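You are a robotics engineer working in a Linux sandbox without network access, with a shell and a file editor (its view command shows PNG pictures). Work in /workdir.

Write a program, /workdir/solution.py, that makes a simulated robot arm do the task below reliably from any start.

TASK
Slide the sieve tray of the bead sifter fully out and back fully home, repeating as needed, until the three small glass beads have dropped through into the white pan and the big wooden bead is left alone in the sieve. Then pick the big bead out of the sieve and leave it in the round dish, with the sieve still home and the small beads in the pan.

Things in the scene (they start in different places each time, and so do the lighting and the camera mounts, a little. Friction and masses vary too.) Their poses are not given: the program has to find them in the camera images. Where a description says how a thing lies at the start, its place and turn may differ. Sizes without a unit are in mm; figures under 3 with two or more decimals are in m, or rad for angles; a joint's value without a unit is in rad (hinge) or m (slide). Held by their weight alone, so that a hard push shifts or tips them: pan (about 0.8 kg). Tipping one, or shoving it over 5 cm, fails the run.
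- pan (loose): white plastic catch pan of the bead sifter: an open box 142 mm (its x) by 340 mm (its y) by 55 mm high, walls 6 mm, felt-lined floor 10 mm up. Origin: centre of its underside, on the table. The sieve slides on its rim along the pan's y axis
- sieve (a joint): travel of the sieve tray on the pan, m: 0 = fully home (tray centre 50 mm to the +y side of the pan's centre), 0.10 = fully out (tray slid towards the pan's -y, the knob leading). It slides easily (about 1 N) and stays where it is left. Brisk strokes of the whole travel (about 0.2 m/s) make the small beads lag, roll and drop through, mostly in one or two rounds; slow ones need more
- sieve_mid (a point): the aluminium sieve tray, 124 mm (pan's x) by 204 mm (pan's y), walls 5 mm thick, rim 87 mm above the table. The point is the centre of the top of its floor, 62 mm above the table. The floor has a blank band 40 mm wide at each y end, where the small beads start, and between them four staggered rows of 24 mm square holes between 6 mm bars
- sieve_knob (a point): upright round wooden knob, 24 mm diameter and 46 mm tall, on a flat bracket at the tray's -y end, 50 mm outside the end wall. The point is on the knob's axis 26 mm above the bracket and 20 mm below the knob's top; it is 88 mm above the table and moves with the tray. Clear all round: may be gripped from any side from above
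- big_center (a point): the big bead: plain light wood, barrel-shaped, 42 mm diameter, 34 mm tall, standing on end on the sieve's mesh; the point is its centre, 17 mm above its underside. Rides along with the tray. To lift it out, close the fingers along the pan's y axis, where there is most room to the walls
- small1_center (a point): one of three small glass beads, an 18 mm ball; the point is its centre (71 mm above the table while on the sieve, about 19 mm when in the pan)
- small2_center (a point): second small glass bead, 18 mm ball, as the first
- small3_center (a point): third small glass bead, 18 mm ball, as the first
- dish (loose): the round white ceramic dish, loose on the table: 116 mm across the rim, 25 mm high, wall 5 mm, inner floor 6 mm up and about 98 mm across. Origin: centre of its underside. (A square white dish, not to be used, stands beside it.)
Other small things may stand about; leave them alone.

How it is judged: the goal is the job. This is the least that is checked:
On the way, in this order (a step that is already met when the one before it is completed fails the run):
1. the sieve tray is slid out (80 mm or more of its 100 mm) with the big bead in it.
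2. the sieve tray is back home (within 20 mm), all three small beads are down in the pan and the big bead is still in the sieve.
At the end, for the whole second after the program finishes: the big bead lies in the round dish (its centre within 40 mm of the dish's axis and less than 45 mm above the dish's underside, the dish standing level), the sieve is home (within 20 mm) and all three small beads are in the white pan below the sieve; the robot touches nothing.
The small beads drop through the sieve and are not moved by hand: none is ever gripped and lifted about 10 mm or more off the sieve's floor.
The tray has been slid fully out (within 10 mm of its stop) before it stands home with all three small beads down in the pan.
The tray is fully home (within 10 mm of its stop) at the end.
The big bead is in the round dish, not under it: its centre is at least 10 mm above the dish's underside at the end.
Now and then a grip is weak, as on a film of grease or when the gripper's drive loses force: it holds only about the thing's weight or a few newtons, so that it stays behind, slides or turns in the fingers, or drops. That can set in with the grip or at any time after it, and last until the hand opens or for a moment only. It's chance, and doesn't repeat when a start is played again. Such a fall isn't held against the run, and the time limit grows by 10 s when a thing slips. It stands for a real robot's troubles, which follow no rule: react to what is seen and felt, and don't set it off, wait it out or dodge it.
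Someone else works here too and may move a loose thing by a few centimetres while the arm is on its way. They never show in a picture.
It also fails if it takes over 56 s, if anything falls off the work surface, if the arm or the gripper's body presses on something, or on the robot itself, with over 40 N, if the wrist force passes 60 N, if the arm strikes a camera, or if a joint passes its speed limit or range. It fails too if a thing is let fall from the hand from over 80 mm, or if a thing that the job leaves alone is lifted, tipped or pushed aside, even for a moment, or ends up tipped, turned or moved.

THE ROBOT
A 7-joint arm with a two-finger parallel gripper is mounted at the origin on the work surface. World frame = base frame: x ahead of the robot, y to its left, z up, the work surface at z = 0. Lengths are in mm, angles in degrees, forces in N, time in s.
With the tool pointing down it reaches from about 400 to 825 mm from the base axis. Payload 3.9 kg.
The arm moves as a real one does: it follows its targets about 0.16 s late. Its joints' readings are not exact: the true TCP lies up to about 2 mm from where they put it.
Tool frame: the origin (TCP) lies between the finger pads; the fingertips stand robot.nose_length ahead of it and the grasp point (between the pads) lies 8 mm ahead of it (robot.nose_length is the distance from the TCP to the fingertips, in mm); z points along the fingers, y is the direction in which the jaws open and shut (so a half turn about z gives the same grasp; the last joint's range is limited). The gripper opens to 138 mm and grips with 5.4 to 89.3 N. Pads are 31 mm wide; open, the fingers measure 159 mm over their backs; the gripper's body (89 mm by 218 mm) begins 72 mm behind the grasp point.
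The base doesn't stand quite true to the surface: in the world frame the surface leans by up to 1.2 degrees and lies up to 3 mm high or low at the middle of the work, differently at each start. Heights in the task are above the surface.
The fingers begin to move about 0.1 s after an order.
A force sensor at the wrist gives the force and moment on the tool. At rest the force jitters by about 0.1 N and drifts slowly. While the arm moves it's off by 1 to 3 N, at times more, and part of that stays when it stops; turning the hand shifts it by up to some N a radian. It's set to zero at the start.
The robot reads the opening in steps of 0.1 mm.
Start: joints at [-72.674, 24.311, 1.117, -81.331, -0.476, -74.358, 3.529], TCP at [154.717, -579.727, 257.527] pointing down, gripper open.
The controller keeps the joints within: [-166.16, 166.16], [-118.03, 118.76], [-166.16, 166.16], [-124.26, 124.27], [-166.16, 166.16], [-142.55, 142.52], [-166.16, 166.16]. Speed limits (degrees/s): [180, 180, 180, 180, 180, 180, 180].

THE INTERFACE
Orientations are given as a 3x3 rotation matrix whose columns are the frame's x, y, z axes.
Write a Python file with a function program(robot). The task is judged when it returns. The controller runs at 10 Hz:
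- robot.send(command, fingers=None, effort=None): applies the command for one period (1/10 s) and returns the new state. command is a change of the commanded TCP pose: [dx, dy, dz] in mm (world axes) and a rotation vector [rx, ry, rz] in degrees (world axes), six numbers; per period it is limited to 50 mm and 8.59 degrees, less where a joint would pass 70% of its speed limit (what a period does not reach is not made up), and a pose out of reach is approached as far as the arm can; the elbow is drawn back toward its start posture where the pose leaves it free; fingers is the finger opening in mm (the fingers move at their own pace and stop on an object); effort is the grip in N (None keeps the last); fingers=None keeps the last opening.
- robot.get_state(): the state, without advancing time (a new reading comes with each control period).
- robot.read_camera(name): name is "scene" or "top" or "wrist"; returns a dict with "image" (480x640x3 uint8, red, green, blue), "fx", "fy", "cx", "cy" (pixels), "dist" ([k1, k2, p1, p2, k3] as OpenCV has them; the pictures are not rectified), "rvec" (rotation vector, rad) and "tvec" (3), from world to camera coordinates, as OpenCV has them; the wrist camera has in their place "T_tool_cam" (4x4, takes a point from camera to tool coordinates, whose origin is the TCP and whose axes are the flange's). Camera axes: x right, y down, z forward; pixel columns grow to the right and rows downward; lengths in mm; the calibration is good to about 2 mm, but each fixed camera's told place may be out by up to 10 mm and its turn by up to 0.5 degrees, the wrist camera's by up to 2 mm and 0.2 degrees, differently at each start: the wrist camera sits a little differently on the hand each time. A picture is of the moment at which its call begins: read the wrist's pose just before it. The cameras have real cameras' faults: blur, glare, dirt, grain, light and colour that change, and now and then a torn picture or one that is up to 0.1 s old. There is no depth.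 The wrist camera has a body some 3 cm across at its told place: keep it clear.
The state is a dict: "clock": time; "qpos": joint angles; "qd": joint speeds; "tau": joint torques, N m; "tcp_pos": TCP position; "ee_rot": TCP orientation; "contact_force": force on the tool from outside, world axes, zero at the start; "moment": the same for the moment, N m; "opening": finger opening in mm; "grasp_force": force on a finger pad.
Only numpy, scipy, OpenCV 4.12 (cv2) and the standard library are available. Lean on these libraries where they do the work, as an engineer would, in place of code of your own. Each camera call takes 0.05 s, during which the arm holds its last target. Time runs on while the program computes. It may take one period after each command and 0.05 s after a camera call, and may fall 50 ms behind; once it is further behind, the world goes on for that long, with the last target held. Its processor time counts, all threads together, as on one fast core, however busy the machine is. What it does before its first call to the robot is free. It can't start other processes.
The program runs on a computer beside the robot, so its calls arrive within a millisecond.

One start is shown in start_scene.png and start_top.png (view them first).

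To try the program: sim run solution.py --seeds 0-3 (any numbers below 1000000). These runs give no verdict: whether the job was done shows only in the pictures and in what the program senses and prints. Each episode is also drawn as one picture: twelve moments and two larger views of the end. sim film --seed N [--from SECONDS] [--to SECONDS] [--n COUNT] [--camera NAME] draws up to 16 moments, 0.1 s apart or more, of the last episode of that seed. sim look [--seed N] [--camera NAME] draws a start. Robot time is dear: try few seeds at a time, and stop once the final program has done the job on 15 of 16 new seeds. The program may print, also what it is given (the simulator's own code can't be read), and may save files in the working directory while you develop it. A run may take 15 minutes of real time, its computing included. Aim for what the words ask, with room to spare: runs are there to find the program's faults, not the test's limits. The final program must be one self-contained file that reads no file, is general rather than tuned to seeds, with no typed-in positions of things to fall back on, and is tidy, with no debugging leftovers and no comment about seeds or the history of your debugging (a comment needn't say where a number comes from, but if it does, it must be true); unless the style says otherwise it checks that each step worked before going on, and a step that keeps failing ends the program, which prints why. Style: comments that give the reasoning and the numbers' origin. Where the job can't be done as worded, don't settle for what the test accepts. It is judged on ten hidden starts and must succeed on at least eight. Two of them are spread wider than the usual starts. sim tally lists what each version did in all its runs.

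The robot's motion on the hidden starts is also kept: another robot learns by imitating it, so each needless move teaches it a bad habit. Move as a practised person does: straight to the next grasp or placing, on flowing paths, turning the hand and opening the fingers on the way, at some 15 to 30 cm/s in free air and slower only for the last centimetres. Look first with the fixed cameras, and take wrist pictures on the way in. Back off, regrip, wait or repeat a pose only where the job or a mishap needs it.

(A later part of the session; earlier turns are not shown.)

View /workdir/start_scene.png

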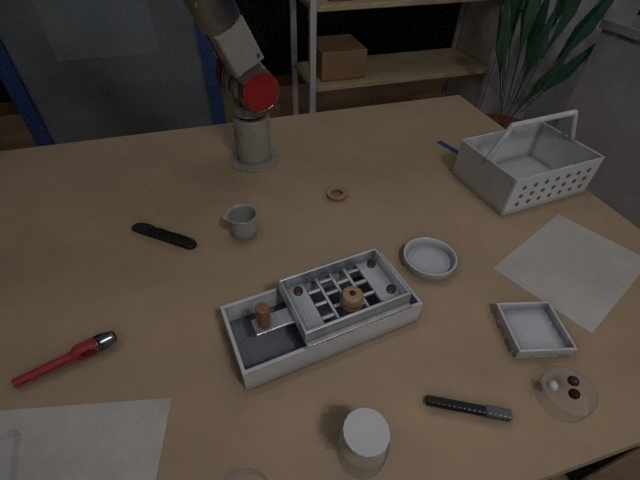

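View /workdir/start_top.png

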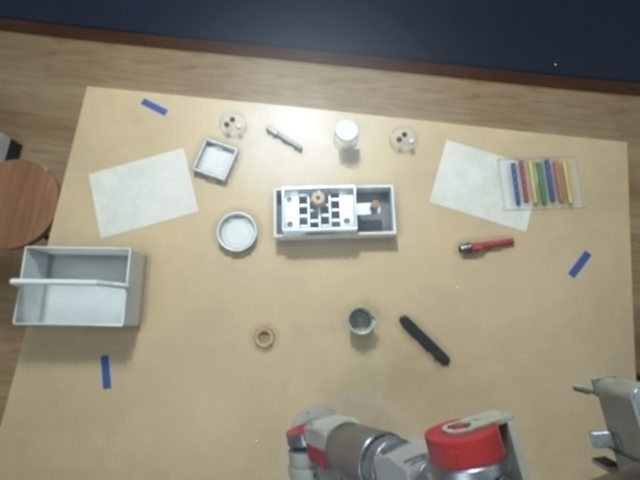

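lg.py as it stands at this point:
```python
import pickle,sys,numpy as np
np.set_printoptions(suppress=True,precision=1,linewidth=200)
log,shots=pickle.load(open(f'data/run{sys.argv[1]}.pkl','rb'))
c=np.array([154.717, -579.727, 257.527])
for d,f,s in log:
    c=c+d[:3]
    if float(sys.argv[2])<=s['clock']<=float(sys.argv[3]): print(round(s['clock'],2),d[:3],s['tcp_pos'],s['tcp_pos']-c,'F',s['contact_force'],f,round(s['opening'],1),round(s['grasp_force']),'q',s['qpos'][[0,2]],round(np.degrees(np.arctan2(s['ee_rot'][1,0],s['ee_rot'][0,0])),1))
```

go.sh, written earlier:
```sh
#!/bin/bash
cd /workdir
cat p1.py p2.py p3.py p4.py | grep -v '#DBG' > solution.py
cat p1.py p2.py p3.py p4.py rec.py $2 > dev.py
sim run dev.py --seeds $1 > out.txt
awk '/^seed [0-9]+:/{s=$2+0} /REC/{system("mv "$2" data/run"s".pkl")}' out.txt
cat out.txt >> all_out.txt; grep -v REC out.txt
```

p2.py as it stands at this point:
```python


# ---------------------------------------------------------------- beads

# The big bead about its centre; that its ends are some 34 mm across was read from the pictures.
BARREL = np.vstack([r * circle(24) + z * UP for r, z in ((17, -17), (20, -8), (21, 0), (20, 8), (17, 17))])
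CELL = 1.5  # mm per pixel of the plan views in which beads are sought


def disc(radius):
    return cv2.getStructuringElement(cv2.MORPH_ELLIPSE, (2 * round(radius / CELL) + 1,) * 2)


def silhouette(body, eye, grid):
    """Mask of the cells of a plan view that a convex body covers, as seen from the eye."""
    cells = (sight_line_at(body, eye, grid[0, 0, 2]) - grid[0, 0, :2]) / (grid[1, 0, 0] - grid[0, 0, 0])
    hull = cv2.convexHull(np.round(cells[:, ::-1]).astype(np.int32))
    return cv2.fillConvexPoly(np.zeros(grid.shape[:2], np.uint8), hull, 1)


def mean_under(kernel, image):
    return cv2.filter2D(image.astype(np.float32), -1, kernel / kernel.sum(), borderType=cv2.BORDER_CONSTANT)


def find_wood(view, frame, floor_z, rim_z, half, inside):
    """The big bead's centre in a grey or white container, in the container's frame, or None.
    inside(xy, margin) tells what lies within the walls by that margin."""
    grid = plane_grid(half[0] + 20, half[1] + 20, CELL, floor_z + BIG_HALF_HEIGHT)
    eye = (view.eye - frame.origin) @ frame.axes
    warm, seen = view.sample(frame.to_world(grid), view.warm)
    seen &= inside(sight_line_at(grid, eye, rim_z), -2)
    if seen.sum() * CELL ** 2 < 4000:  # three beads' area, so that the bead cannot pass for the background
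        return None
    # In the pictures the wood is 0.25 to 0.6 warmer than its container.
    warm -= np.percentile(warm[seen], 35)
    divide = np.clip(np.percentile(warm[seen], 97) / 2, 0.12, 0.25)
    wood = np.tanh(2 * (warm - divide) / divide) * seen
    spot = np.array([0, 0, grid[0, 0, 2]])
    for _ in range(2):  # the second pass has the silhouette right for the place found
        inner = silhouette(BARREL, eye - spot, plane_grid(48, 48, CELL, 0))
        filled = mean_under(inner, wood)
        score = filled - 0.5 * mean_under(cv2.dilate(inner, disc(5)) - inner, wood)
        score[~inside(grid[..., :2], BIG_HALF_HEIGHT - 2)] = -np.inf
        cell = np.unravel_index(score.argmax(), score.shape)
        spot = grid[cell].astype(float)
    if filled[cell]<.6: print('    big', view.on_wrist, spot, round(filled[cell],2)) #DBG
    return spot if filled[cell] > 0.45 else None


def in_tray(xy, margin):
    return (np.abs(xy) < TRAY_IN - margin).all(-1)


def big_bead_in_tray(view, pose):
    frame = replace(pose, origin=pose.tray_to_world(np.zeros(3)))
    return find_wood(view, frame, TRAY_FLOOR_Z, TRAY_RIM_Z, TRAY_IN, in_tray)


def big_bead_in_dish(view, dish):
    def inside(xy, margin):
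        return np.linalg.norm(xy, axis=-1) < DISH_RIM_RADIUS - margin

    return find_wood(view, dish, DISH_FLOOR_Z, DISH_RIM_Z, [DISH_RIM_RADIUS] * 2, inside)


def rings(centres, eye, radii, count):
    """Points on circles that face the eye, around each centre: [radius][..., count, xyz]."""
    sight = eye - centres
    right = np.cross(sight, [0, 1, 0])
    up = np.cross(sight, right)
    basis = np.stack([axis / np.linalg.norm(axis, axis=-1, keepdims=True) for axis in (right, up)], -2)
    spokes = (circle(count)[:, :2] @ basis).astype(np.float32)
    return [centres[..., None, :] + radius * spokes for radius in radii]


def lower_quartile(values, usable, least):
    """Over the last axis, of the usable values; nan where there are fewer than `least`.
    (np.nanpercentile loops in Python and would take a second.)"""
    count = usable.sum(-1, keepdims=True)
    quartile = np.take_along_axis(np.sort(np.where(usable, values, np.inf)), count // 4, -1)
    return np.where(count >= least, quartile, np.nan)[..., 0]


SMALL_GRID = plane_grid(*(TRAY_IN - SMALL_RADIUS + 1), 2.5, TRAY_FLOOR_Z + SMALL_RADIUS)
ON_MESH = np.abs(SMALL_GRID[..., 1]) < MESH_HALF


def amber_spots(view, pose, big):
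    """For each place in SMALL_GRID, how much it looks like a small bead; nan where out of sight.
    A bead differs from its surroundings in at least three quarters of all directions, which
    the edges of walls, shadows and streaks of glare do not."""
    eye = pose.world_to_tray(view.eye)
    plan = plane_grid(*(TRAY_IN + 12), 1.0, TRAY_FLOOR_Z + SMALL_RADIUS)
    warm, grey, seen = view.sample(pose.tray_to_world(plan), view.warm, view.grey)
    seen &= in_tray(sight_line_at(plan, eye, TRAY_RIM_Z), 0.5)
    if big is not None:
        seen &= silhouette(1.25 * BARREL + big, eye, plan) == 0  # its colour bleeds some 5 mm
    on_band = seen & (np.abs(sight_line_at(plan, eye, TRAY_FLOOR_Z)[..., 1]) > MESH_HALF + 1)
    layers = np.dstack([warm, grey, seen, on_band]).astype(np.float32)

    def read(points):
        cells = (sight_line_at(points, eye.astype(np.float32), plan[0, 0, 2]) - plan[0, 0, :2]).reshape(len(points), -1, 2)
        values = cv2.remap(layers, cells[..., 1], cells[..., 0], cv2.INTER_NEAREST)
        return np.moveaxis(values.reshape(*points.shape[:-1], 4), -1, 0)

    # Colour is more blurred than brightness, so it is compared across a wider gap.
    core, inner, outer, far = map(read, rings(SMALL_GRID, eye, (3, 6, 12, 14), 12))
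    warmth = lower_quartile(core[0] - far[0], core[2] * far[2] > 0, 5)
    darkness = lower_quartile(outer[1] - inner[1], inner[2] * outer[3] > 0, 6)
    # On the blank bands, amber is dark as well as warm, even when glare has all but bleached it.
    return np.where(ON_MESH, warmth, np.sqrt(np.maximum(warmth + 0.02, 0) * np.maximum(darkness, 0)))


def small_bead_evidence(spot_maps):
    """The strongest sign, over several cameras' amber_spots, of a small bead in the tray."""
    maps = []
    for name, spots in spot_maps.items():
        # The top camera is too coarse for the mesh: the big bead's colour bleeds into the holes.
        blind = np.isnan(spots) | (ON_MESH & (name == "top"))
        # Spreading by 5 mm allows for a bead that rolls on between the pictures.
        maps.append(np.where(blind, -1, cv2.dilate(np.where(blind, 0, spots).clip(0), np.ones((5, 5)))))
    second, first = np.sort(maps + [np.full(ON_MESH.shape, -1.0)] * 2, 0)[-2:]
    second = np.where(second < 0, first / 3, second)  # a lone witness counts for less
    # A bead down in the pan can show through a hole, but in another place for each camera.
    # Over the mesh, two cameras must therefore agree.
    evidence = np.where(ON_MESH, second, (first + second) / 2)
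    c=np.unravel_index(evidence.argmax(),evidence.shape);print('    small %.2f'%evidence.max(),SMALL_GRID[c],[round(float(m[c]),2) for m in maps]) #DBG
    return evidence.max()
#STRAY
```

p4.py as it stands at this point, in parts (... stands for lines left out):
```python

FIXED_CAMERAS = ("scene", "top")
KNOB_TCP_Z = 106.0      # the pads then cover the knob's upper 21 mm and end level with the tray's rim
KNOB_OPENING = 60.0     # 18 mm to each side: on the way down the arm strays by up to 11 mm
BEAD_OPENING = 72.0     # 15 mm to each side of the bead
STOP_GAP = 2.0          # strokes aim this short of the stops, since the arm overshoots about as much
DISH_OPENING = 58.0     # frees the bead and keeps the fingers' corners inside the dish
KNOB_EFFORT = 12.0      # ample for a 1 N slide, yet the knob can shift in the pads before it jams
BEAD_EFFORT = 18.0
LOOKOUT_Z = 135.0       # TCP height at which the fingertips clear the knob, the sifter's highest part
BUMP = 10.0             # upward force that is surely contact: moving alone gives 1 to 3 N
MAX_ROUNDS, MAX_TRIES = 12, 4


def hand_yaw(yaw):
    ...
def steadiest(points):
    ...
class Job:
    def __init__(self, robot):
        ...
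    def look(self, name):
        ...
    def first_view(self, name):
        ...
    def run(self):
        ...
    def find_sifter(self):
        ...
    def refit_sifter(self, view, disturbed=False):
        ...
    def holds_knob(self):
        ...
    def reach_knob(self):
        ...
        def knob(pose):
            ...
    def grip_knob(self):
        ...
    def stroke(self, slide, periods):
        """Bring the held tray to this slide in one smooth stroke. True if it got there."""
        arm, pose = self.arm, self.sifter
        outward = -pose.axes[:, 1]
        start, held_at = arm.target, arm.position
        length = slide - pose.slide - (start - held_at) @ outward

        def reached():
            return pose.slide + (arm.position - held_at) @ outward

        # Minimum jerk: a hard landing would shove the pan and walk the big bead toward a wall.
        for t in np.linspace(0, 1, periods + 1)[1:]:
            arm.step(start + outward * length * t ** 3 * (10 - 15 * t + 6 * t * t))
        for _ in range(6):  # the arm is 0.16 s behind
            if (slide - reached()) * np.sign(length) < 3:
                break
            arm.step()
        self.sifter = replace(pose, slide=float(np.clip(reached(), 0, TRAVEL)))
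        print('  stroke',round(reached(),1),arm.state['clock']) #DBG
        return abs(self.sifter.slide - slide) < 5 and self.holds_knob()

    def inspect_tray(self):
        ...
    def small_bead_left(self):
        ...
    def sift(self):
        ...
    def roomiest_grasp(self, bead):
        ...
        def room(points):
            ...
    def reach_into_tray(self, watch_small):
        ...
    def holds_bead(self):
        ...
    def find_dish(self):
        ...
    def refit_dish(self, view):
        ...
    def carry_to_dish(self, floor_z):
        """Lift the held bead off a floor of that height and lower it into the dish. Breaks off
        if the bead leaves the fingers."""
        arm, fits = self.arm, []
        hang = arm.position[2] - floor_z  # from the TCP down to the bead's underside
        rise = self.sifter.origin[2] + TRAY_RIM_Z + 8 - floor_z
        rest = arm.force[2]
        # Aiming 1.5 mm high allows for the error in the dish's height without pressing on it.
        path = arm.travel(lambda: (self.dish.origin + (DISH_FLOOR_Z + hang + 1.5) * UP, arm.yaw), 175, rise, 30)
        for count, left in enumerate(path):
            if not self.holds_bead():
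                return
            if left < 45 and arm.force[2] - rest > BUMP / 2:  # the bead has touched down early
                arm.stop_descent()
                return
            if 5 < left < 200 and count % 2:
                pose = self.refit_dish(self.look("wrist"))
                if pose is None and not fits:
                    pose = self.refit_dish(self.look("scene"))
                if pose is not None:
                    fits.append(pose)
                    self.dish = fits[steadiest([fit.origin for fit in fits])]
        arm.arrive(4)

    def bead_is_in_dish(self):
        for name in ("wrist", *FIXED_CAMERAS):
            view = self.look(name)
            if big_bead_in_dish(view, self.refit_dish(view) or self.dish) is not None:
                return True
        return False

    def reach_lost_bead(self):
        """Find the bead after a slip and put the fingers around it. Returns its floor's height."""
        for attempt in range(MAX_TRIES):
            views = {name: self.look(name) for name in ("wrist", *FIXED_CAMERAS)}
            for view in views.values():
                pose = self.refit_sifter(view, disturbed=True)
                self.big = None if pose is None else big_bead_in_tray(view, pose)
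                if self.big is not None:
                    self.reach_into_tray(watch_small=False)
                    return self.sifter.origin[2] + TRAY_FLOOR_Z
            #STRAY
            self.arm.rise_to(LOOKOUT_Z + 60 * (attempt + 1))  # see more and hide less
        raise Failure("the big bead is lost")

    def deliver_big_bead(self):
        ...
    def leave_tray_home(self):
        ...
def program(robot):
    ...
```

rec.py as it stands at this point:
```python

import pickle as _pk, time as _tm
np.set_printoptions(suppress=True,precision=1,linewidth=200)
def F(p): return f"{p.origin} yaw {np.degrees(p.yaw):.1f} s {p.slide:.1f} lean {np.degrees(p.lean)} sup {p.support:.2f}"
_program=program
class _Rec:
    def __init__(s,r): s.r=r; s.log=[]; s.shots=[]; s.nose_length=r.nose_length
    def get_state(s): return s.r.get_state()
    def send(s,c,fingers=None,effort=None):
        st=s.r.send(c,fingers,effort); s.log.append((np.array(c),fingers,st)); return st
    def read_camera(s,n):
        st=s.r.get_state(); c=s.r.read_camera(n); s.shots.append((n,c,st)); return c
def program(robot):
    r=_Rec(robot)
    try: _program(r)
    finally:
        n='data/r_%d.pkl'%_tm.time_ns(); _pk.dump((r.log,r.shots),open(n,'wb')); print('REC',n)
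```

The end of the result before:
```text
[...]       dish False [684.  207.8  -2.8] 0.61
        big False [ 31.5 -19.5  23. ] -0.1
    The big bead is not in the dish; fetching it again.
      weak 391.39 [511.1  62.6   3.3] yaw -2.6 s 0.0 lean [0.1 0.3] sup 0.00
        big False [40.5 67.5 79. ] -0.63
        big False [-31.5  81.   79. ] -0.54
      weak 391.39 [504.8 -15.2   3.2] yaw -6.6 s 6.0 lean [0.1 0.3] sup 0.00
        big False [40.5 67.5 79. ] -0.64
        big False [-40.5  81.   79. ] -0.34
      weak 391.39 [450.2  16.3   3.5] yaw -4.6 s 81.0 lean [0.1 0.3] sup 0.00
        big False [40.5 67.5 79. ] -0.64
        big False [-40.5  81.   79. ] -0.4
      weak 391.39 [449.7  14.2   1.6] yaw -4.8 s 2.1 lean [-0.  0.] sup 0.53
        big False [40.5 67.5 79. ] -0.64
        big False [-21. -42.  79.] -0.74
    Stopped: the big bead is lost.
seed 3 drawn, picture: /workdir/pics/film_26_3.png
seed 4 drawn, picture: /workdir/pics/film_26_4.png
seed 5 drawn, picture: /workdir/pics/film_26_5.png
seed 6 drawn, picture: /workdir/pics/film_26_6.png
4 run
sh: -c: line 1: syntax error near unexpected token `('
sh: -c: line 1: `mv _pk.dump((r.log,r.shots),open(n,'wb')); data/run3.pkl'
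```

```bash
cd /workdir; rm -f data/r_*; python3 lg.py 5 6.8 9; echo; python3 lg.py 6 5.3 11.2; sim film --seed 5 --from 7.3 --to 8.8 --n 8 --camera wrist
cat > v2.py <<'E'
import pickle,cv2,numpy as np
o=[]
for i in (4,5,6):
    log,sh=pickle.load(open(f'data/run{i}.pkl','rb'))
    o.append(np.hstack([s[1]['image'][...,::-1] for s in sh[-9:-6]]))
cv2.imwrite('pics/z.png',np.vstack(o))
E
python3 v2.py
```

View /workdir/pics/z.png

```text
6.85 [  0.9   3.4 -13.2] [534.2 -29.7 148.6] [ -1.8 -14.2  27.1] F [-1.7 -2.4 -0.7] 72.0 72.0 0 q [-3.6  5.2] -7.2
7.0 [  0.2   0.7 -17.7] [538.6 -16.7 129.1] [ 2.3 -1.9 25.3] F [-1.7 -3.6  0.9] 72.0 72.0 0 q [-2.2  5.2] -6.9
7.1 [ 0.   0.  -8.3] [537.1 -12.9 113.7] [ 0.8  1.9 18.3] F [-3.4 -2.1 -1. ] 72.0 72.0 0 q [-1.8  5.2] -6.7
7.2 [ 0.   0.  -5.8] [536.9 -13.2 102.1] [ 0.6  1.5 12.4] F [-3.2 -2.5 -0.2] 72.0 72.0 0 q [-1.6  4.9] -6.8
7.3 [ 0.  0. -3.] [536.6 -14.3  94.1] [0.3 0.4 7.5] F [-2.6 -3.3 -0.1] 72.0 72.0 0 q [-1.4  4.5] -6.9
7.4 [ 0.   0.  -1.4] [536.6 -15.1  89.4] [ 0.3 -0.4  4.1] F [-2.1 -4.   0.1] 72.0 72.0 0 q [-1.2  4.2] -7.0
7.5 [0. 0. 0.] [536.5 -15.4  86.9] [ 0.2 -0.7  1.6] F [-1.9 -3.2 -0.1] 0 72.0 0 q [-1.  4.] -7.0
7.6 [0. 0. 0.] [536.5 -15.1  86. ] [ 0.2 -0.4  0.7] F [-2.3 -3.1 -0.2] None 55.2 0 q [-0.8  3.7] -7.0
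7.7 [0. 0. 0.] [536.5 -15.   85.7] [ 0.1 -0.3  0.4] F [-2.4 -3.1  1.4] None 41.7 18 q [-0.7  3.5] -7.0
7.8 [0. 0. 6.] [536.4 -15.   85.7] [ 0.1 -0.4 -5.6] F [-2.4 -3.3  1.6] None 41.7 18 q [-0.5  3.3] -7.0
7.9 [ 0.   0.1 12. ] [534.4 -14.8  85.7] [ -1.9  -0.2 -17.6] F [ 0.3 -2.8 -1.2] None 42.0 4 q [-0.4  3.1] -7.0
8.0 [ 0.1  0.3 18. ] [528.6 -14.7  92.8] [ -7.8  -0.4 -28.5] F [-2.9 -2.9 -3.2] None 41.5 1 q [-0.2  2.9] -7.0
8.1 [1.5 5.3 9.3] [534.1 -14.4 108.7] [ -3.8  -5.4 -21.8] F [-2.3 -4.   1.5] None 35.5 1 q [-0.1  2.8] -7.0
8.2 [2.8 9.9 7.4] [536.5 -11.  121.7] [ -4.2 -11.8 -16.3] F [-3.  -3.5 -0.1] None 6.3 0 q [0.3 2.7] -7.0
8.3 [0. 0. 0.] [538.4  -4.3 131.1] [-2.3 -5.1 -6.9] F [-2.1 -2.9  1.4] 58.0 0.8 0 q [1.  2.7] -7.0
8.4 [0. 0. 0.] [540.6   0.7 135.4] [-0.1 -0.1 -2.6] F [-1.7 -2.3 -0.2] 58.0 17.5 0 q [1.5 2.7] -6.8
8.5 [0. 0. 0.] [540.2   0.6 136.7] [-0.5 -0.2 -1.3] F [-2.5 -3.  -0. ] 58.0 43.5 0 q [1.7 2.5] -6.9
8.6 [0. 0. 0.] [540.3   0.8 137.2] [-0.3 -0.  -0.7] F [-2.3 -2.6  0. ] 58.0 56.2 0 q [1.8 2.3] -7.0
8.7 [0. 0. 1.] [540.4   0.7 137.7] [-0.2 -0.1 -1.3] F [-2.  -3.1 -0.2] None 57.8 0 q [1.9 2.2] -7.1

5.32 [0. 0. 0.] [441.4 -87.9 110.2] [-0.5 -0.4 -0.5] F [-9.5 -0.3 15.2] None 23.6 12 q [-11.4   5.3] -4.5
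5.57 [-0.2 -2.2  0. ] [441.4 -87.6 110.3] [-0.4  2.1 -0.5] F [-8.2 -0.7 12.9] None 23.6 12 q [-10.9   4.7] -4.6
5.67 [ -0.9 -11.6   0. ] [441.3 -88.  110.3] [ 0.5 13.3 -0.5] F [-6.9  1.3 12.5] None 23.6 12 q [-10.8   4.5] -4.5
5.77 [ -1.7 -21.3   0. ] [440.8 -94.7 110.3] [ 1.7 27.8 -0.5] F [-6.1  1.9 10.4] None 23.6 12 q [-11.4   4.1] -4.4
5.87 [ -2.1 -25.2   0. ] [ 439.5 -110.6  110.3] [ 2.5 37.2 -0.6] F [-5.4  2.   8.7] None 23.6 12 q [-12.8   3.4] -4.3
5.97 [ -1.7 -21.3   0. ] [ 437.8 -132.3  110.2] [ 2.5 36.8 -0.6] F [-5.1  0.9  8.9] None 23.6 12 q [-14.9   2.7] -4.4
6.07 [ -0.9 -11.6   0. ] [ 436.1 -153.9  110.2] [ 1.8 26.9 -0.7] F [-5.9 -0.7  8.7] None 23.6 12 q [-17.   2.] -4.5
6.17 [-0.2 -2.2  0. ] [ 434.7 -171.6  110.1] [ 0.5 11.3 -0.7] F [-5.3 -0.7  7.5] None 23.6 12 q [-18.7   1.5] -4.6
6.27 [0. 0. 0.] [ 432.9 -183.7  110.1] [-1.2 -0.8 -0.7] F [-5.  -1.9  7.7] None 23.6 12 q [-19.5   0.8] -4.8
6.37 [ 0.2  2.2 -0. ] [ 432.8 -185.4  110.1] [-1.6 -4.7 -0.7] F [-5.3 -2.4  6.7] None 23.6 12 q [-19.6   0.6] -4.8
6.47 [ 0.9 11.6 -0. ] [ 432.8 -184.5  110.1] [ -2.4 -15.4  -0.7] F [-5.6 -2.7  6.4] None 23.6 12 q [-19.4   0.5] -4.8
6.57 [ 1.7 21.4 -0. ] [ 433.1 -181.1  110.2] [ -3.9 -33.4  -0.6] F [-6.  -3.7  4.4] None 23.6 12 q [-18.4  -0.1] -5.1
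6.67 [ 2.1 25.3 -0. ] [ 434.4 -167.2  110.2] [ -4.7 -44.7  -0.6] F [-6.3 -4.2  7.9] None 23.6 12 q [-16.5  -0.1] -5.0
6.77 [ 1.7 21.4 -0. ] [ 436.2 -145.1  110.2] [ -4.6 -44.   -0.5] F [-5.  -2.3  7.6] None 23.6 12 q [-14.   0.] -5.2
6.87 [ 0.9 11.6 -0. ] [ 438.  -123.6  110.2] [ -3.8 -34.1  -0.5] F [-6.1 -3.1  9.7] None 23.6 12 q [-11.6   0.3] -5.1
6.97 [ 0.2  2.2 -0. ] [ 439.7 -103.6  110.2] [ -2.3 -16.4  -0.5] F [-8.6 -1.6 15.2] None 23.6 12 q [-9.6  0.7] -4.8
7.07 [0. 0. 0.] [440.9 -89.9 110.2] [-1.  -2.7 -0.5] F [-10.5   3.2  17. ] None 23.6 12 q [-8.2  0.9] -4.7
7.32 [0. 0. 0.] [440.9 -89.2 110.2] [-1.  -1.9 -0.5] F [-9.6 -0.6 14.6] 60.0 23.6 12 q [-7.9  0.8] -4.7
7.42 [0. 0. 0.] [443.8 -88.8 109.4] [ 1.9 -1.5 -1.4] F [-5.2 -0.6  0.7] 60.0 40.4 0 q [-7.8  0.8] -4.7
7.52 [0. 0. 0.] [442.7 -88.  109. ] [ 0.8 -0.8 -1.7] F [-5.5 -1.5 -1.8] 60.0 57.3 0 q [-7.6  0.6] -4.7
7.62 [0. 0. 6.] [440.6 -87.4 109.2] [-1.4 -0.2 -7.5] F [-5.6 -1.3 -1.4] 72.0 59.6 0 q [-7.3  0.4] -4.6
7.72 [ 0.   0.1 12. ] [440.  -87.1 112.4] [ -2.    0.  -16.4] F [-5.  -1.3 -0.1] 72.0 69.7 0 q [-7.1  0.1] -4.5
7.82 [ 0.3  2.  14.8] [436.1 -86.4 121.5] [ -6.2  -1.1 -22.1] F [-8.  -1.2  0.3] 72.0 71.8 0 q [-6.9 -0.1] -4.5
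7.92 [1.2 6.7 8.1] [439.1 -85.7 134.7] [ -4.4  -7.1 -17. ] F [-5.5 -1.9  0.5] 72.0 71.9 0 q [-6.6 -0.2] -4.5
8.02 [ 2.1 11.8  7.1] [441.8 -81.5 145.6] [ -3.8 -14.8 -13.2] F [-5.1 -1.9 -0.3] 72.0 72.0 0 q [-6.  -0.3] -4.7
8.12 [ 3.1 17.9  5.7] [443.7 -72.4 154.1] [ -5.  -23.5 -10.3] F [-6.1 -2.3  0.5] 72.0 72.0 0 q [-4.8 -0.3] -4.9
8.27 [ 7.1 36.3  3.5] [447.5 -51.2 162.4] [ -8.3 -38.7  -5.6] F [-5.1 -1.4 -0.8] 72.0 72.0 0 q [-2.6  0.2] -5.0
8.37 [ 4.7 25.5 -2. ] [450.6 -32.7 165.7] [-10.  -45.6  -0.3] F [-6.5 -3.2  0.9] 72.0 72.0 0 q [-0.2  0.3] -5.6
8.52 [ 6.9 31.8 -9. ] [458.7   7.7 167.8] [ -8.8 -37.   10.8] F [-5.6 -1.7  1.6] 72.0 72.0 0 q [3.3 2. ] -4.8
8.62 [  3.   15.3 -10.4] [462.8  35.1 162.9] [ -7.6 -24.9  16.3] F [-5.8  0.7  0.5] 72.0 72.0 0 q [6.  2.7] -4.3
8.77 [  0.2   7.3 -18.8] [469.5  58.6 151.9] [-1.2 -8.7 24.1] F [-5.9 -0.3  1.9] 72.0 72.0 0 q [8.4 3.2] -4.3
8.87 [  0.    0.  -12.4] [474.2  66.2 140.4] [ 3.5 -1.1 25. ] F [-4.9 -1.2  0.5] 72.0 72.0 0 q [9.2 3.3] -4.4
9.02 [  0.7   0.  -13.4] [474.   71.  122.6] [ 2.6  3.6 20.5] F [-4.8 -0.2  1.7] 72.0 72.0 0 q [9.8 3.2] -4.3
9.12 [ 0.   0.  -5.4] [471.6  70.4 110.5] [ 0.2  3.  13.8] F [-6.5 -0.7 -0.8] 72.0 72.0 0 q [9.9 3.1] -4.4
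9.22 [ 0.  0. -3.] [471.7  68.9 102. ] [0.3 1.5 8.3] F [-5.  -2.  -0.4] 72.0 72.0 0 q [10.1  2.8] -4.6
9.32 [ 0.  0. -1.] [471.6  67.8  96.9] [0.2 0.4 4.2] F [-4.9 -1.4 -0. ] 72.0 72.0 0 q [10.2  2.5] -4.7
9.42 [0. 0. 0.] [471.8  67.   94.4] [ 0.4 -0.4  1.7] F [-5.  -1.4 -0.6] 0 72.0 0 q [10.4  2.2] -4.7
9.52 [0. 0. 0.] [471.7  67.   93.4] [ 0.3 -0.4  0.7] F [-5.5 -1.4 -0.1] None 55.2 0 q [10.5  1.9] -4.7
9.62 [0. 0. 0.] [471.6  67.1  93.2] [ 0.2 -0.3  0.5] F [-5.3 -1.1  1.8] None 41.4 18 q [10.7  1.7] -4.7
9.72 [0. 0. 6.] [471.6  67.1  93.2] [ 0.2 -0.3 -5.5] F [-5.1 -1.5  1.4] None 41.4 18 q [10.9  1.5] -4.7
9.82 [ 0.1  0.  12. ] [470.2  67.1  93.4] [ -1.3  -0.4 -17.3] F [-4.1 -0.9 -1.1] None 41.5 2 q [11.1  1.3] -4.7
9.92 [ 0.2  0.1 17.9] [464.7  66.  101.3] [ -7.   -1.6 -27.4] F [-7.  -0.7 -1.8] None 41.5 1 q [11.2  1.1] -4.8
10.02 [4.3 2.8 8.8] [468.4  66.7 116.4] [ -7.5  -3.7 -21.1] F [-5.5 -1.3  1. ] None 32.2 0 q [11.4  0.9] -4.7
10.12 [8.2 5.4 6.9] [471.   68.7 127.7] [-13.1  -7.1 -16.6] F [-7.1 -1.7  0.9] None 4.6 0 q [11.6  0.9] -4.7
10.22 [0. 0. 0.] [478.7  72.8 136.6] [-5.4 -3.  -7.7] F [-5.6 -1.2  1.6] 58.0 0.6 0 q [11.8  0.9] -4.7
10.32 [0. 0. 0.] [483.6  75.6 141.1] [-0.5 -0.2 -3.3] F [-5.3 -0.9  0.5] 58.0 17.4 0 q [12.1  0.8] -4.6
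10.42 [0. 0. 0.] [483.2  75.4 142.5] [-0.9 -0.4 -1.9] F [-6.  -1.3 -0.1] 58.0 43.3 0 q [12.2  0.7] -4.7
10.52 [0. 0. 0.] [483.6  75.6 143.3] [-0.4 -0.2 -1. ] F [-5.3 -0.9  0. ] 58.0 56.2 0 q [12.3  0.5] -4.8
10.62 [0. 0. 1.] [483.8  75.7 143.9] [-0.3 -0.1 -1.4] F [-5.4 -1.4 -0.1] None 57.8 0 q [12.4  0.4] -4.8
11.02 [-4.7 -2.7 -2.6] [484.   75.7 145.4] [4.6 2.6 2.7] F [-5.8 -0.9 -0.2] 72.0 58.0 0 q [12.6  0.1] -4.7
11.12 [-9.  -5.2 -6. ] [484.9  74.7 145.9] [14.5  6.8  9.1] F [-2.8 -0.5  0.2] 72.0 69.1 0 q [12.6 -0.1] -4.7
picture: /workdir/pics/part_1_5.png
```

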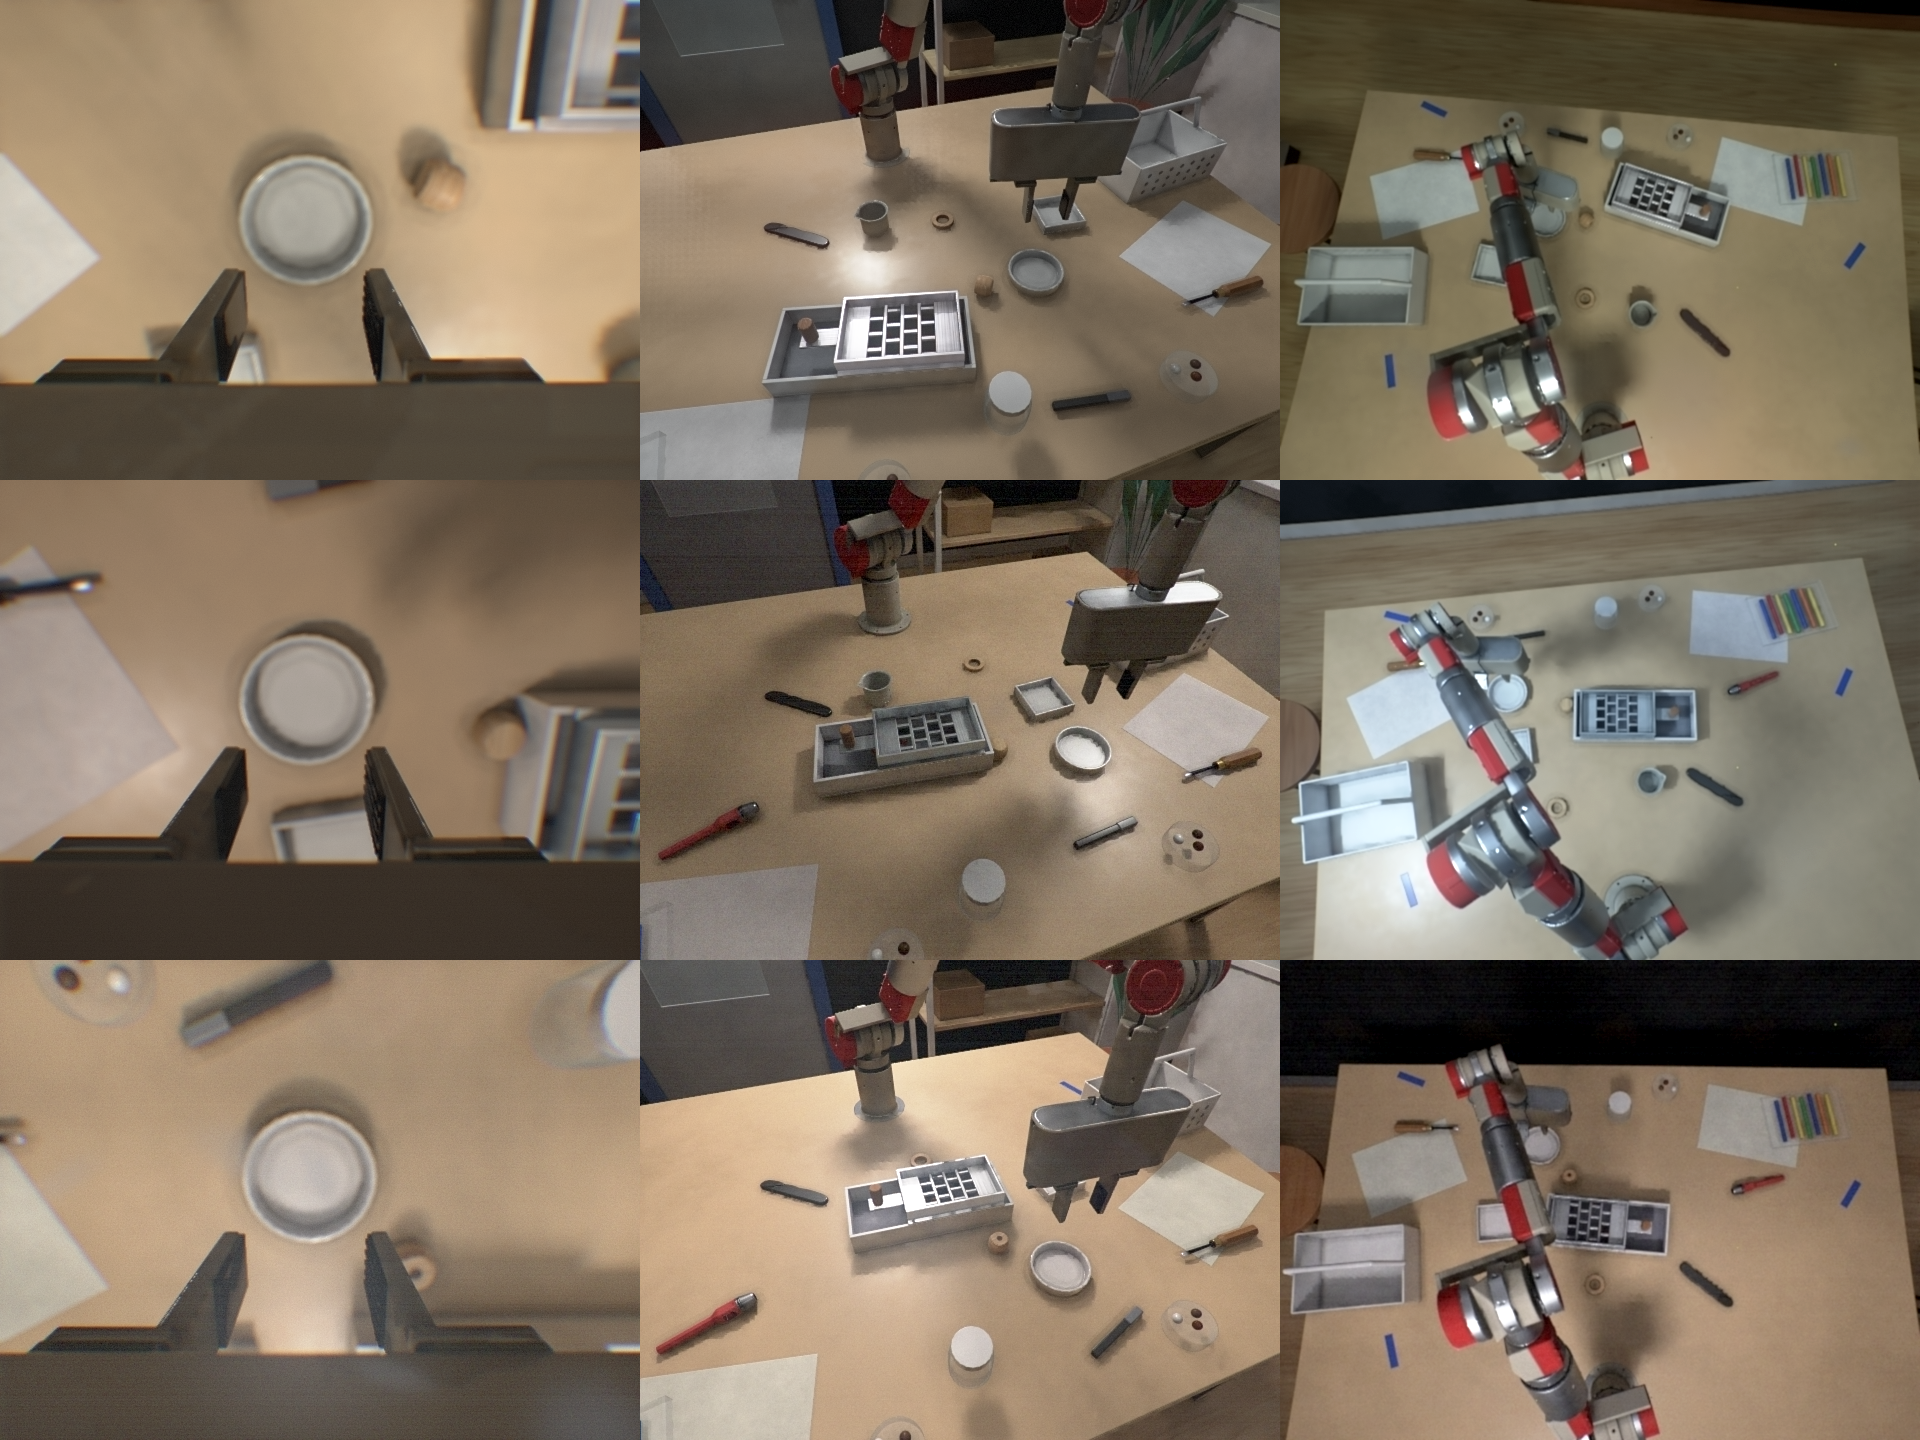

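```bash
cd /workdir; grep -c STRAY p2.py p4.py; python3 - <<'E'
def rep(s,a,b):
    assert a in s,a
    return s.replace(a,b)
s=open('p2.py').read()
s=rep(s,"< MESH_HALF\n","< MESH_HALF + 5  # where much of a bead would be over the holes\n")
s=rep(s,'''        cells = (sight_line_at(points, eye.astype(np.float32), plan[0, 0, 2]) - plan[0, 0, :2]).reshape(len(points), -1, 2)
''','''        cells = sight_line_at(points, eye.astype(np.float32), plan[0, 0, 2]) - plan[0, 0, :2]
        cells = cells.reshape(len(points), -1, 2)
''')
s=rep(s,"inner[2] * outer[3] > 0, 6)","inner[3] * outer[3] > 0, 6)")
s=rep(s,"#STRAY\n",'''

def wooden_balls(view, places):
    """For each place on the table, how much it looks like the big bead; nan where out of sight.
    The bead has about the table's colour, so it is known by an edge all the way round."""
    inner, outer = (view.sample(ring, view.grey, view.warm)
                    for ring in rings(places, view.eye, (BIG_RADIUS - 4, BIG_RADIUS + 5), 16))
    edge = np.abs(inner[0] - outer[0]) + 2 * np.maximum(inner[1] - outer[1], 0)
    seen = inner[2] & outer[2]
    # Grey and white things are far less warm than the table, which fills most of the picture.
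    wooden = inner[1] > np.median(outer[1][seen] if seen.any() else 0) - 0.12
    score = (np.tanh(edge / 0.25) * wooden * seen).sum(-1) / np.maximum(seen.sum(-1), 1)
    return np.where(seen.sum(-1) >= 10, score, np.nan)


def big_bead_on_table(views, first_views, places):
    """(place, score) of the best wooden ball that was not there in the first pictures."""
    scores = np.sort(np.nan_to_num([wooden_balls(view, places) for view in views]), 0)
    before = np.mean([np.nan_to_num(wooden_balls(view, places)) for view in first_views], 0)
    score = scores[-2:].mean(0) - np.maximum(before - 0.3, 0)  # bare table scores up to 0.3
    cell = np.unravel_index(score.argmax(), score.shape)
    far=np.linalg.norm(places-places[cell],axis=-1)>35;print('  stray',places[cell],scores[(slice(None),)+cell]*100,round(before[cell],2),round(score[cell],2),'next',round((score*far).max(),2)) #DBG
    return places[cell], score[cell]
''')
open('p2.py','w').write(s)
s=open('p4.py').read()
s=rep(s,"KNOB_EFFORT = 12.0 ","KNOB_EFFORT = 9.0  ")
s=rep(s,'''        for _ in range(6):  # the arm is 0.16 s behind
            if (slide - reached()) * np.sign(length) < 3:
                break
            arm.step()
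''','''        # The arm is 0.16 s behind, and its joints' friction can leave it 7 mm short: lead it on.
        for waited in range(7):
            short = slide - reached()
            if short * np.sign(length) < 3:
                break
            arm.step(arm.target + outward * np.clip(short / 2, -3, 3) * (waited > 0))
''')
s=rep(s,'''            #STRAY
            self.arm.rise_to(LOOKOUT_Z + 60 * (attempt + 1))''','''            if attempt and self.reach_onto_table(views):  # by now it has stopped rolling
                return self.sifter.origin[2]
            self.arm.rise_to(LOOKOUT_Z + 60 * (attempt + 1))''')
s=rep(s,"    def reach_lost_bead",'''    def reach_onto_table(self, views):
        """Put the fingers around a bead that lies on the table. False if none is seen."""
        arm = self.arm
        first_views = [self.first_view(name) for name in FIXED_CAMERAS]
        # Its centre is 17 mm up when it stands and 21 mm when it lies.
        places = plane_grid(260, 320, 4.0, self.sifter.origin[2] + 19) + arm.target * [1, 1, 0]
        bead, score = big_bead_on_table(views.values(), first_views, places)
        if score < 0.55:
            return False
        yaw, opening, _ = self.roomiest_grasp(bead)
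        places = plane_grid(12, 12, 1.5, 0) + bead
        rest = arm.force[2]
        # Come straight down from above the sifter's height, in case the bead lies beside it.
        for count, left in enumerate(arm.travel(lambda: (bead + GRASP_AHEAD * UP, yaw), 180, 0, 100, opening)):
            if left < 100 and arm.force[2] - rest > BUMP:
                arm.stop_descent()
                return False
            if 40 < left < 110 and count % 2:
                closer, score = big_bead_on_table([self.look("wrist")], first_views, places)
                bead = closer if score > 0.55 else bead
        arm.arrive(5)
        return True

    def reach_lost_bead''')
s=rep(s,'''Breaks off
        if the bead leaves the fingers."""''','''Breaks off
        if the grip gives way."""''')
s=rep(s,'''            if not self.holds_bead():
                return
''','''            # A grip felt to fail before the bead is off its floor is given up there and then.
            weak = arm.state["grasp_force"] < BEAD_EFFORT / 3 and arm.position[2] - hang < floor_z + 5
            if weak or not self.holds_bead():
                print('SLIP',arm.state['clock'],weak) #DBG
                return
''')
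open('p4.py','w').write(s)
s=open('rec.py').read()
s=s.replace("(r.log,r.shots)","(r.log,r.shots[:60])").replace("print('REC',n)","print('R'+'EC',n)")
open('rec.py','w').write(s)
E
cat > ev2.py <<'E'
exec(open('p1.py').read()+open('p2.py').read())
import pickle,time
np.set_printoptions(suppress=True,precision=0)
for i in (4,5,6):
    log,sh=pickle.load(open(f'data/run{i}.pkl','rb'))
    G=lambda v:SIFTER.locate(v,Pose(WORK_CENTRE,slide=4),WORK_SPAN,4,np.radians(np.arange(-30,30,3)))
    P={s[0]:G(View(*s[1:])) for s in sh[:2]}
    w=SIFTER.locate(View(*sh[4][1:]),P['top'],(40,40),3);S={n:w.origin-p.origin for n,p in P.items()}
    V=lambda s:View(s[1],s[2],S.get(s[0]))
    for k in (12,9,6,3):
        t=time.time();vs=[V(s) for s in sh[len(sh)-k:][:3]]
        pl=plane_grid(260,320,4.,w.origin[2]+19)+vs[0].state['tcp_pos']*[1,1,0]
        b,_=big_bead_on_table(vs,[V(s) for s in sh[:2]],pl);t=time.time()-t
        print('      wrist only',end='');big_bead_on_table(vs[:1],[V(s) for s in sh[:2]],plane_grid(12,12,1.5,0)+b)
    print(t)
E
OPENBLAS_NUM_THREADS=1 python3 ev2.py
```

```text
p2.py:1
p4.py:1
  stray [582. 101.  18.] [58. 79. 82.] 0.04 0.81 next 0.59
      wrist only  stray [578.  97.  18.] [86.] 0.03 0.86 next 0.0
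  stray [582. 101.  18.] [58. 80. 81.] 0.04 0.81 next 0.62
      wrist only  stray [581.  98.  18.] [83.] 0.04 0.83 next 0.0
  stray [582. 101.  18.] [59. 81. 81.] 0.04 0.81 next 0.64
      wrist only  stray [581.  99.  18.] [83.] 0.04 0.83 next 0.0
  stray [582.  98.  18.] [62. 80. 80.] 0.04 0.8 next 0.62
      wrist only  stray [582.  99.  18.] [81.] 0.04 0.81 next 0.0
0.3536813259124756
  stray [562. 124.  14.] [51. 65. 92.] 0.27 0.79 next 0.64
      wrist only  stray [564. 123.  14.] [93.] 0.26 0.93 next 0.0
  stray [563. 123.  14.] [49. 66. 90.] 0.26 0.78 next 0.63
      wrist only  stray [564. 123.  14.] [92.] 0.25 0.92 next 0.0
  stray [566. 125.  14.] [53. 61. 91.] 0.26 0.76 next 0.58
      wrist only  stray [566. 125.  14.] [91.] 0.26 0.91 next 0.0
  stray [562. 124.  14.] [52. 65. 86.] 0.27 0.75 next 0.6
      wrist only  stray [565. 124.  14.] [90.] 0.24 0.9 next 0.0
0.4231884479522705
  stray [600. 120.  24.] [ 0. 76. 83.] 0.17 0.8 next 0.54
      wrist only  stray [605. 123.  24.] [77.] 0.18 0.77 next 0.0
  stray [596. 120.  24.] [61. 81. 82.] 0.19 0.81 next 0.55
      wrist only  stray [593. 120.  24.] [86.] 0.23 0.86 next 0.0
  stray [596. 120.  24.] [62. 82. 86.] 0.19 0.84 next 0.67
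      wrist only  stray [595. 120.  24.] [88.] 0.21 0.88 next 0.0
  stray [592. 120.  24.] [64. 83. 84.] 0.24 0.83 next 0.64
      wrist only  stray [594. 120.  24.] [84.] 0.23 0.84 next 0.0
0.37802886962890625
```

```bash
cd /workdir; python3 - <<'E'
s=open('p4.py').read()
s=s.replace("if score < 0.55:","if score < BALL_SEEN:").replace("if score > 0.55 else","if score > BALL_SEEN else")
open('p4.py','w').write(s)
s=open('p2.py').read()
s=s.replace("def big_bead_on_table","BALL_SEEN = 0.68  # in recorded pictures the bead scored 0.75 or more and anything else up to 0.67\n\n\ndef big_bead_on_table")
open('p2.py','w').write(s)
E
./go.sh 3 | grep -vE '^    [0-9]+ \[|^      dish'; ./go.sh 4-6 drop.py | grep -vE '^    [0-9]+ \[|^      dish|^       (scene|top|wrist)'
```

```text
seed 3: ran (13.87 s, 0.23 s of it while the program computed)
  peaks (forces smoothed over 0.04 s; joint_speed as a share of its limit): {'wrist_N': 16.96, 'joint_speed': 0.19}; upsets: ['dish was moved 25 mm at 9.1 s']
  printed:
    found [569.6 -13.3   0. ] yaw 2.9 s 0.6 lean [ 0. -0.] sup 0.89
    grip [569.3  -8.6  -3.1] yaw 2.7 s 1.2 lean [ 0.1 -0.1] sup 0.92 [  -0.4 -151.8  106. ]
      stroke 98.6 4.625
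      stroke 3.5 5.525
       scene [570.   -6.9  -3.1] yaw 1.8 s 4.0 lean [-0. -0.] sup 0.78
       top [569.5 -14.6  -3.1] yaw 1.5 s 3.0 lean [ 0. -0.] sup 0.71
       wrist [568.9 -10.   -3.8] yaw 1.9 s 2.1 lean [ 0.1 -0.1] sup 0.91
        small 0.11 [42.5 82.5 71. ] [0.19, 0.02, -1.0]
        small 0.11 [32.5 80.  71. ] [0.19, 0.0, 0.03]
        small 0.14 [40. 80. 71.] [0.19, 0.02, 0.08]
    bead 41.4 [12.1  1.2 89.2] [12.   1.5 79. ]
    dish [500.7 398.2  -1.2] yaw 0.0 s -0.0 lean [-0.  0.] sup 0.96
    final slides [np.float64(3.62291897544301), np.float64(1.2501272436141004)]
    Done after 1 round(s): the sieve is clear and home, the big bead is in the dish.
seed 3 drawn, picture: /workdir/pics/film_27_3.png
1 run
seed 4: ran (20.14 s, 0.74 s of it while the program computed)
  peaks (forces smoothed over 0.04 s; joint_speed as a share of its limit): {'wrist_N': 12.18, 'joint_speed': 0.18}
  printed:
    found [ 633.2 -124.2   -0. ] yaw -14.7 s 5.7 lean [0. 0.] sup 0.86
    grip [ 643.1 -129.5   -1.3] yaw -14.4 s 5.1 lean [0. 0.] sup 0.90 [  -0.9 -150.3  107. ]
      stroke 104.4 4.6167
      stroke -0.4 5.4167
        small 0.04 [-47.5 -77.5  71. ] [-1.0, 0.06, 0.03]
        small 0.07 [-50.  -87.5  71. ] [-1.0, 0.07, 0.07]
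        small 0.05 [-47.5  80.   71. ] [0.04, 0.02, 0.06]
    bead 41.538 [23.5  3.  89.3] [24.  -1.5 79. ]
    dish [576.9 214.5  -1.2] yaw 0.0 s -0.0 lean [-0.  0.] sup 1.00
    DROP 9.3667 [628.   78.1 155.5]
    SLIP 9.9667 False
        big True [-30. -27.  23.] -0.74
        big False [-39.   10.5  23. ] -0.72
        big False [ 18. -21.  23.] -0.02
    The big bead is not in the dish; fetching it again.
      weak 391.39 [ 635.7 -129.7   -1.1] yaw -15.6 s 0.0 lean [-0.4  0.5] sup 0.00
        big False [19.5 49.5 79. ] -0.92
        big False [-28.5 -22.5  79. ] -0.76
      weak 391.39 [ 645.1 -131.3   -1.1] yaw -13.4 s -0.9 lean [-0. -0.] sup 0.31
        big False [19.5 58.5 79. ] -0.92
        big False [-28.5 -22.5  79. ] -0.76
      stray [554.4  65.3  17.8] [58.3 74.4 79.7] 0.14 0.77 next 0.63
      stray [551.4  63.8  17.8] [76.3] 0.12 0.76 next 0.0
      stray [552.9  63.8  17.8] [76.2] 0.14 0.76 next 0.0
    bead 41.538 [-135.3  119.2   27.9] None
    final slides [np.float64(-1.3839233585860877), np.float64(0.2748032445664137)]
    Done after 1 round(s): the sieve is clear and home, the big bead is in the dish.
seed 5: stopped at 14.11 s: the force at the wrist passed 60 N (14.11 s, 0.8 s of it while the program computed)
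  peaks (forces smoothed over 0.04 s; joint_speed as a share of its limit): {'wrist_N': 60.05, 'joint_speed': 0.28}
  printed:
    found [501.4 -64.6  -0. ] yaw -8.1 s 1.4 lean [0. 0.] sup 0.81
    grip [507.2 -66.4  -4.1] yaw -7.2 s 4.3 lean [0. 0.] sup 0.92 [  -0.6 -151.   104.4]
      stroke 95.3 4.325
      stroke -1.8 5.125
        small 0.05 [ 15. -60.  71.] [0.11, -1.0, 0.05]
        small 0.06 [37.5 82.5 71. ] [0.05, 0.0, 0.08]
        small 0.06 [40.  32.5 71. ] [0.06, -1.0, 0.1]
    bead 41.675999999999995 [21.2  1.2 89.4] [21.   1.5 79. ]
    dish [622.  291.8  -4.2] yaw 0.0 s -0.0 lean [-0.  0.] sup 1.00
    DROP 8.975 [581.3 143.8 156.9]
    SLIP 9.575 False
        big True [-27. -30.  23.] -0.71
        big False [-21.   34.5  23. ] -0.7
        big False [ 30. -15.  23.] -0.05
    The big bead is not in the dish; fetching it again.
      weak 391.39 [506.3 -65.5  -4.2] yaw -6.5 s 0.0 lean [ 0. -0.] sup 0.00
        big False [ 40.5 -49.5  79. ] -0.47
        big False [-4.5 43.5 79. ] -0.86
      weak 391.39 [506.3 -65.1  -5.1] yaw -6.8 s -0.4 lean [-0. -0.] sup 0.44
        big False [ 40.5 -51.   79. ] -0.45
        big False [-4.5 43.5 79. ] -0.86
      stray [558.4 124.7  14.8] [53.4 66.3 85.3] 0.23 0.76 next 0.63
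      stray [562.9 124.7  14.8] [81.4] 0.22 0.81 next 0.0
      stray [564.4 126.2  14.8] [80.1] 0.26 0.8 next 0.0
seed 6: ran (21.62 s, 0.82 s of it while the program computed)
  peaks (forces smoothed over 0.04 s; joint_speed as a share of its limit): {'wrist_N': 16.92, 'joint_speed': 0.26}
  printed:
    found [446.2  14.3   0. ] yaw -4.2 s 9.9 lean [-0.  0.] sup 0.93
    grip [450.   14.2   4.4] yaw -4.4 s 15.3 lean [0.  0.1] sup 0.93 [  -1.1 -149.8  106. ]
      stroke 99.8 4.4583
      stroke 2.7 5.3583
        big False [15.  9. 79.] 0.6
        small 0.34 [ 25. -65.  71.] [0.31, -1.0, 0.36]
      stroke 99.2 6.3083
      stroke 4.8 7.1083
        big False [13.5  9.  79. ] 0.56
        small 0.07 [  7.5 -62.5  71. ] [0.0, -1.0, 0.14]
        small 0.05 [-47.5  75.   71. ] [0.03, 0.01, 0.07]
        small 0.05 [-45.  80.  71.] [0.03, 0.01, 0.08]
    bead 41.4 [15.   7.2 89.2] [15.   7.5 79. ]
    dish [681.5 206.4   3.7] yaw 0.0 s 0.0 lean [-0.  0.] sup 1.00
    DROP 10.7583 [559.5 123.8 158.2]
    SLIP 11.3583 False
        big True [-27. -30.  23.] -0.67
        big False [-37.5  15.   23. ] -0.62
        big False [ 36. -18.  23.] -0.06
    The big bead is not in the dish; fetching it again.
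      weak 391.39 [511.7  68.7   3.5] yaw -6.7 s 0.0 lean [0.1 0.2] sup 0.00
        big False [40.5 67.5 79. ] -0.63
        big False [-18.  -43.5  79. ] -0.61
      weak 391.39 [508.2  26.8   3.5] yaw -6.7 s 42.0 lean [0.1 0.2] sup 0.00
        big False [40.5 67.5 79. ] -0.64
        big False [-18.  -40.5  79. ] -0.51
      stray [641.6  60.4  22.7] [62.6 79.3 79.8] 0.12 0.8 next 0.51
      stray [638.6  58.9  22.7] [75.5] 0.15 0.75 next 0.0
      stray [640.1  58.9  22.7] [80.] 0.14 0.8 next 0.0
    bead 41.538 [185.5  14.4  28. ] None
        big True [-4.5  0.  23. ] 0.52
    final slides [np.float64(2.417813875810423), np.float64(2.560003143240599)]
    Done after 2 round(s): the sieve is clear and home, the big bead is in the dish.
seed 4 drawn, picture: /workdir/pics/film_30_4.png
seed 5 drawn, picture: /workdir/pics/film_30_5.png
seed 6 drawn, picture: /workdir/pics/film_30_6.png
3 run
```

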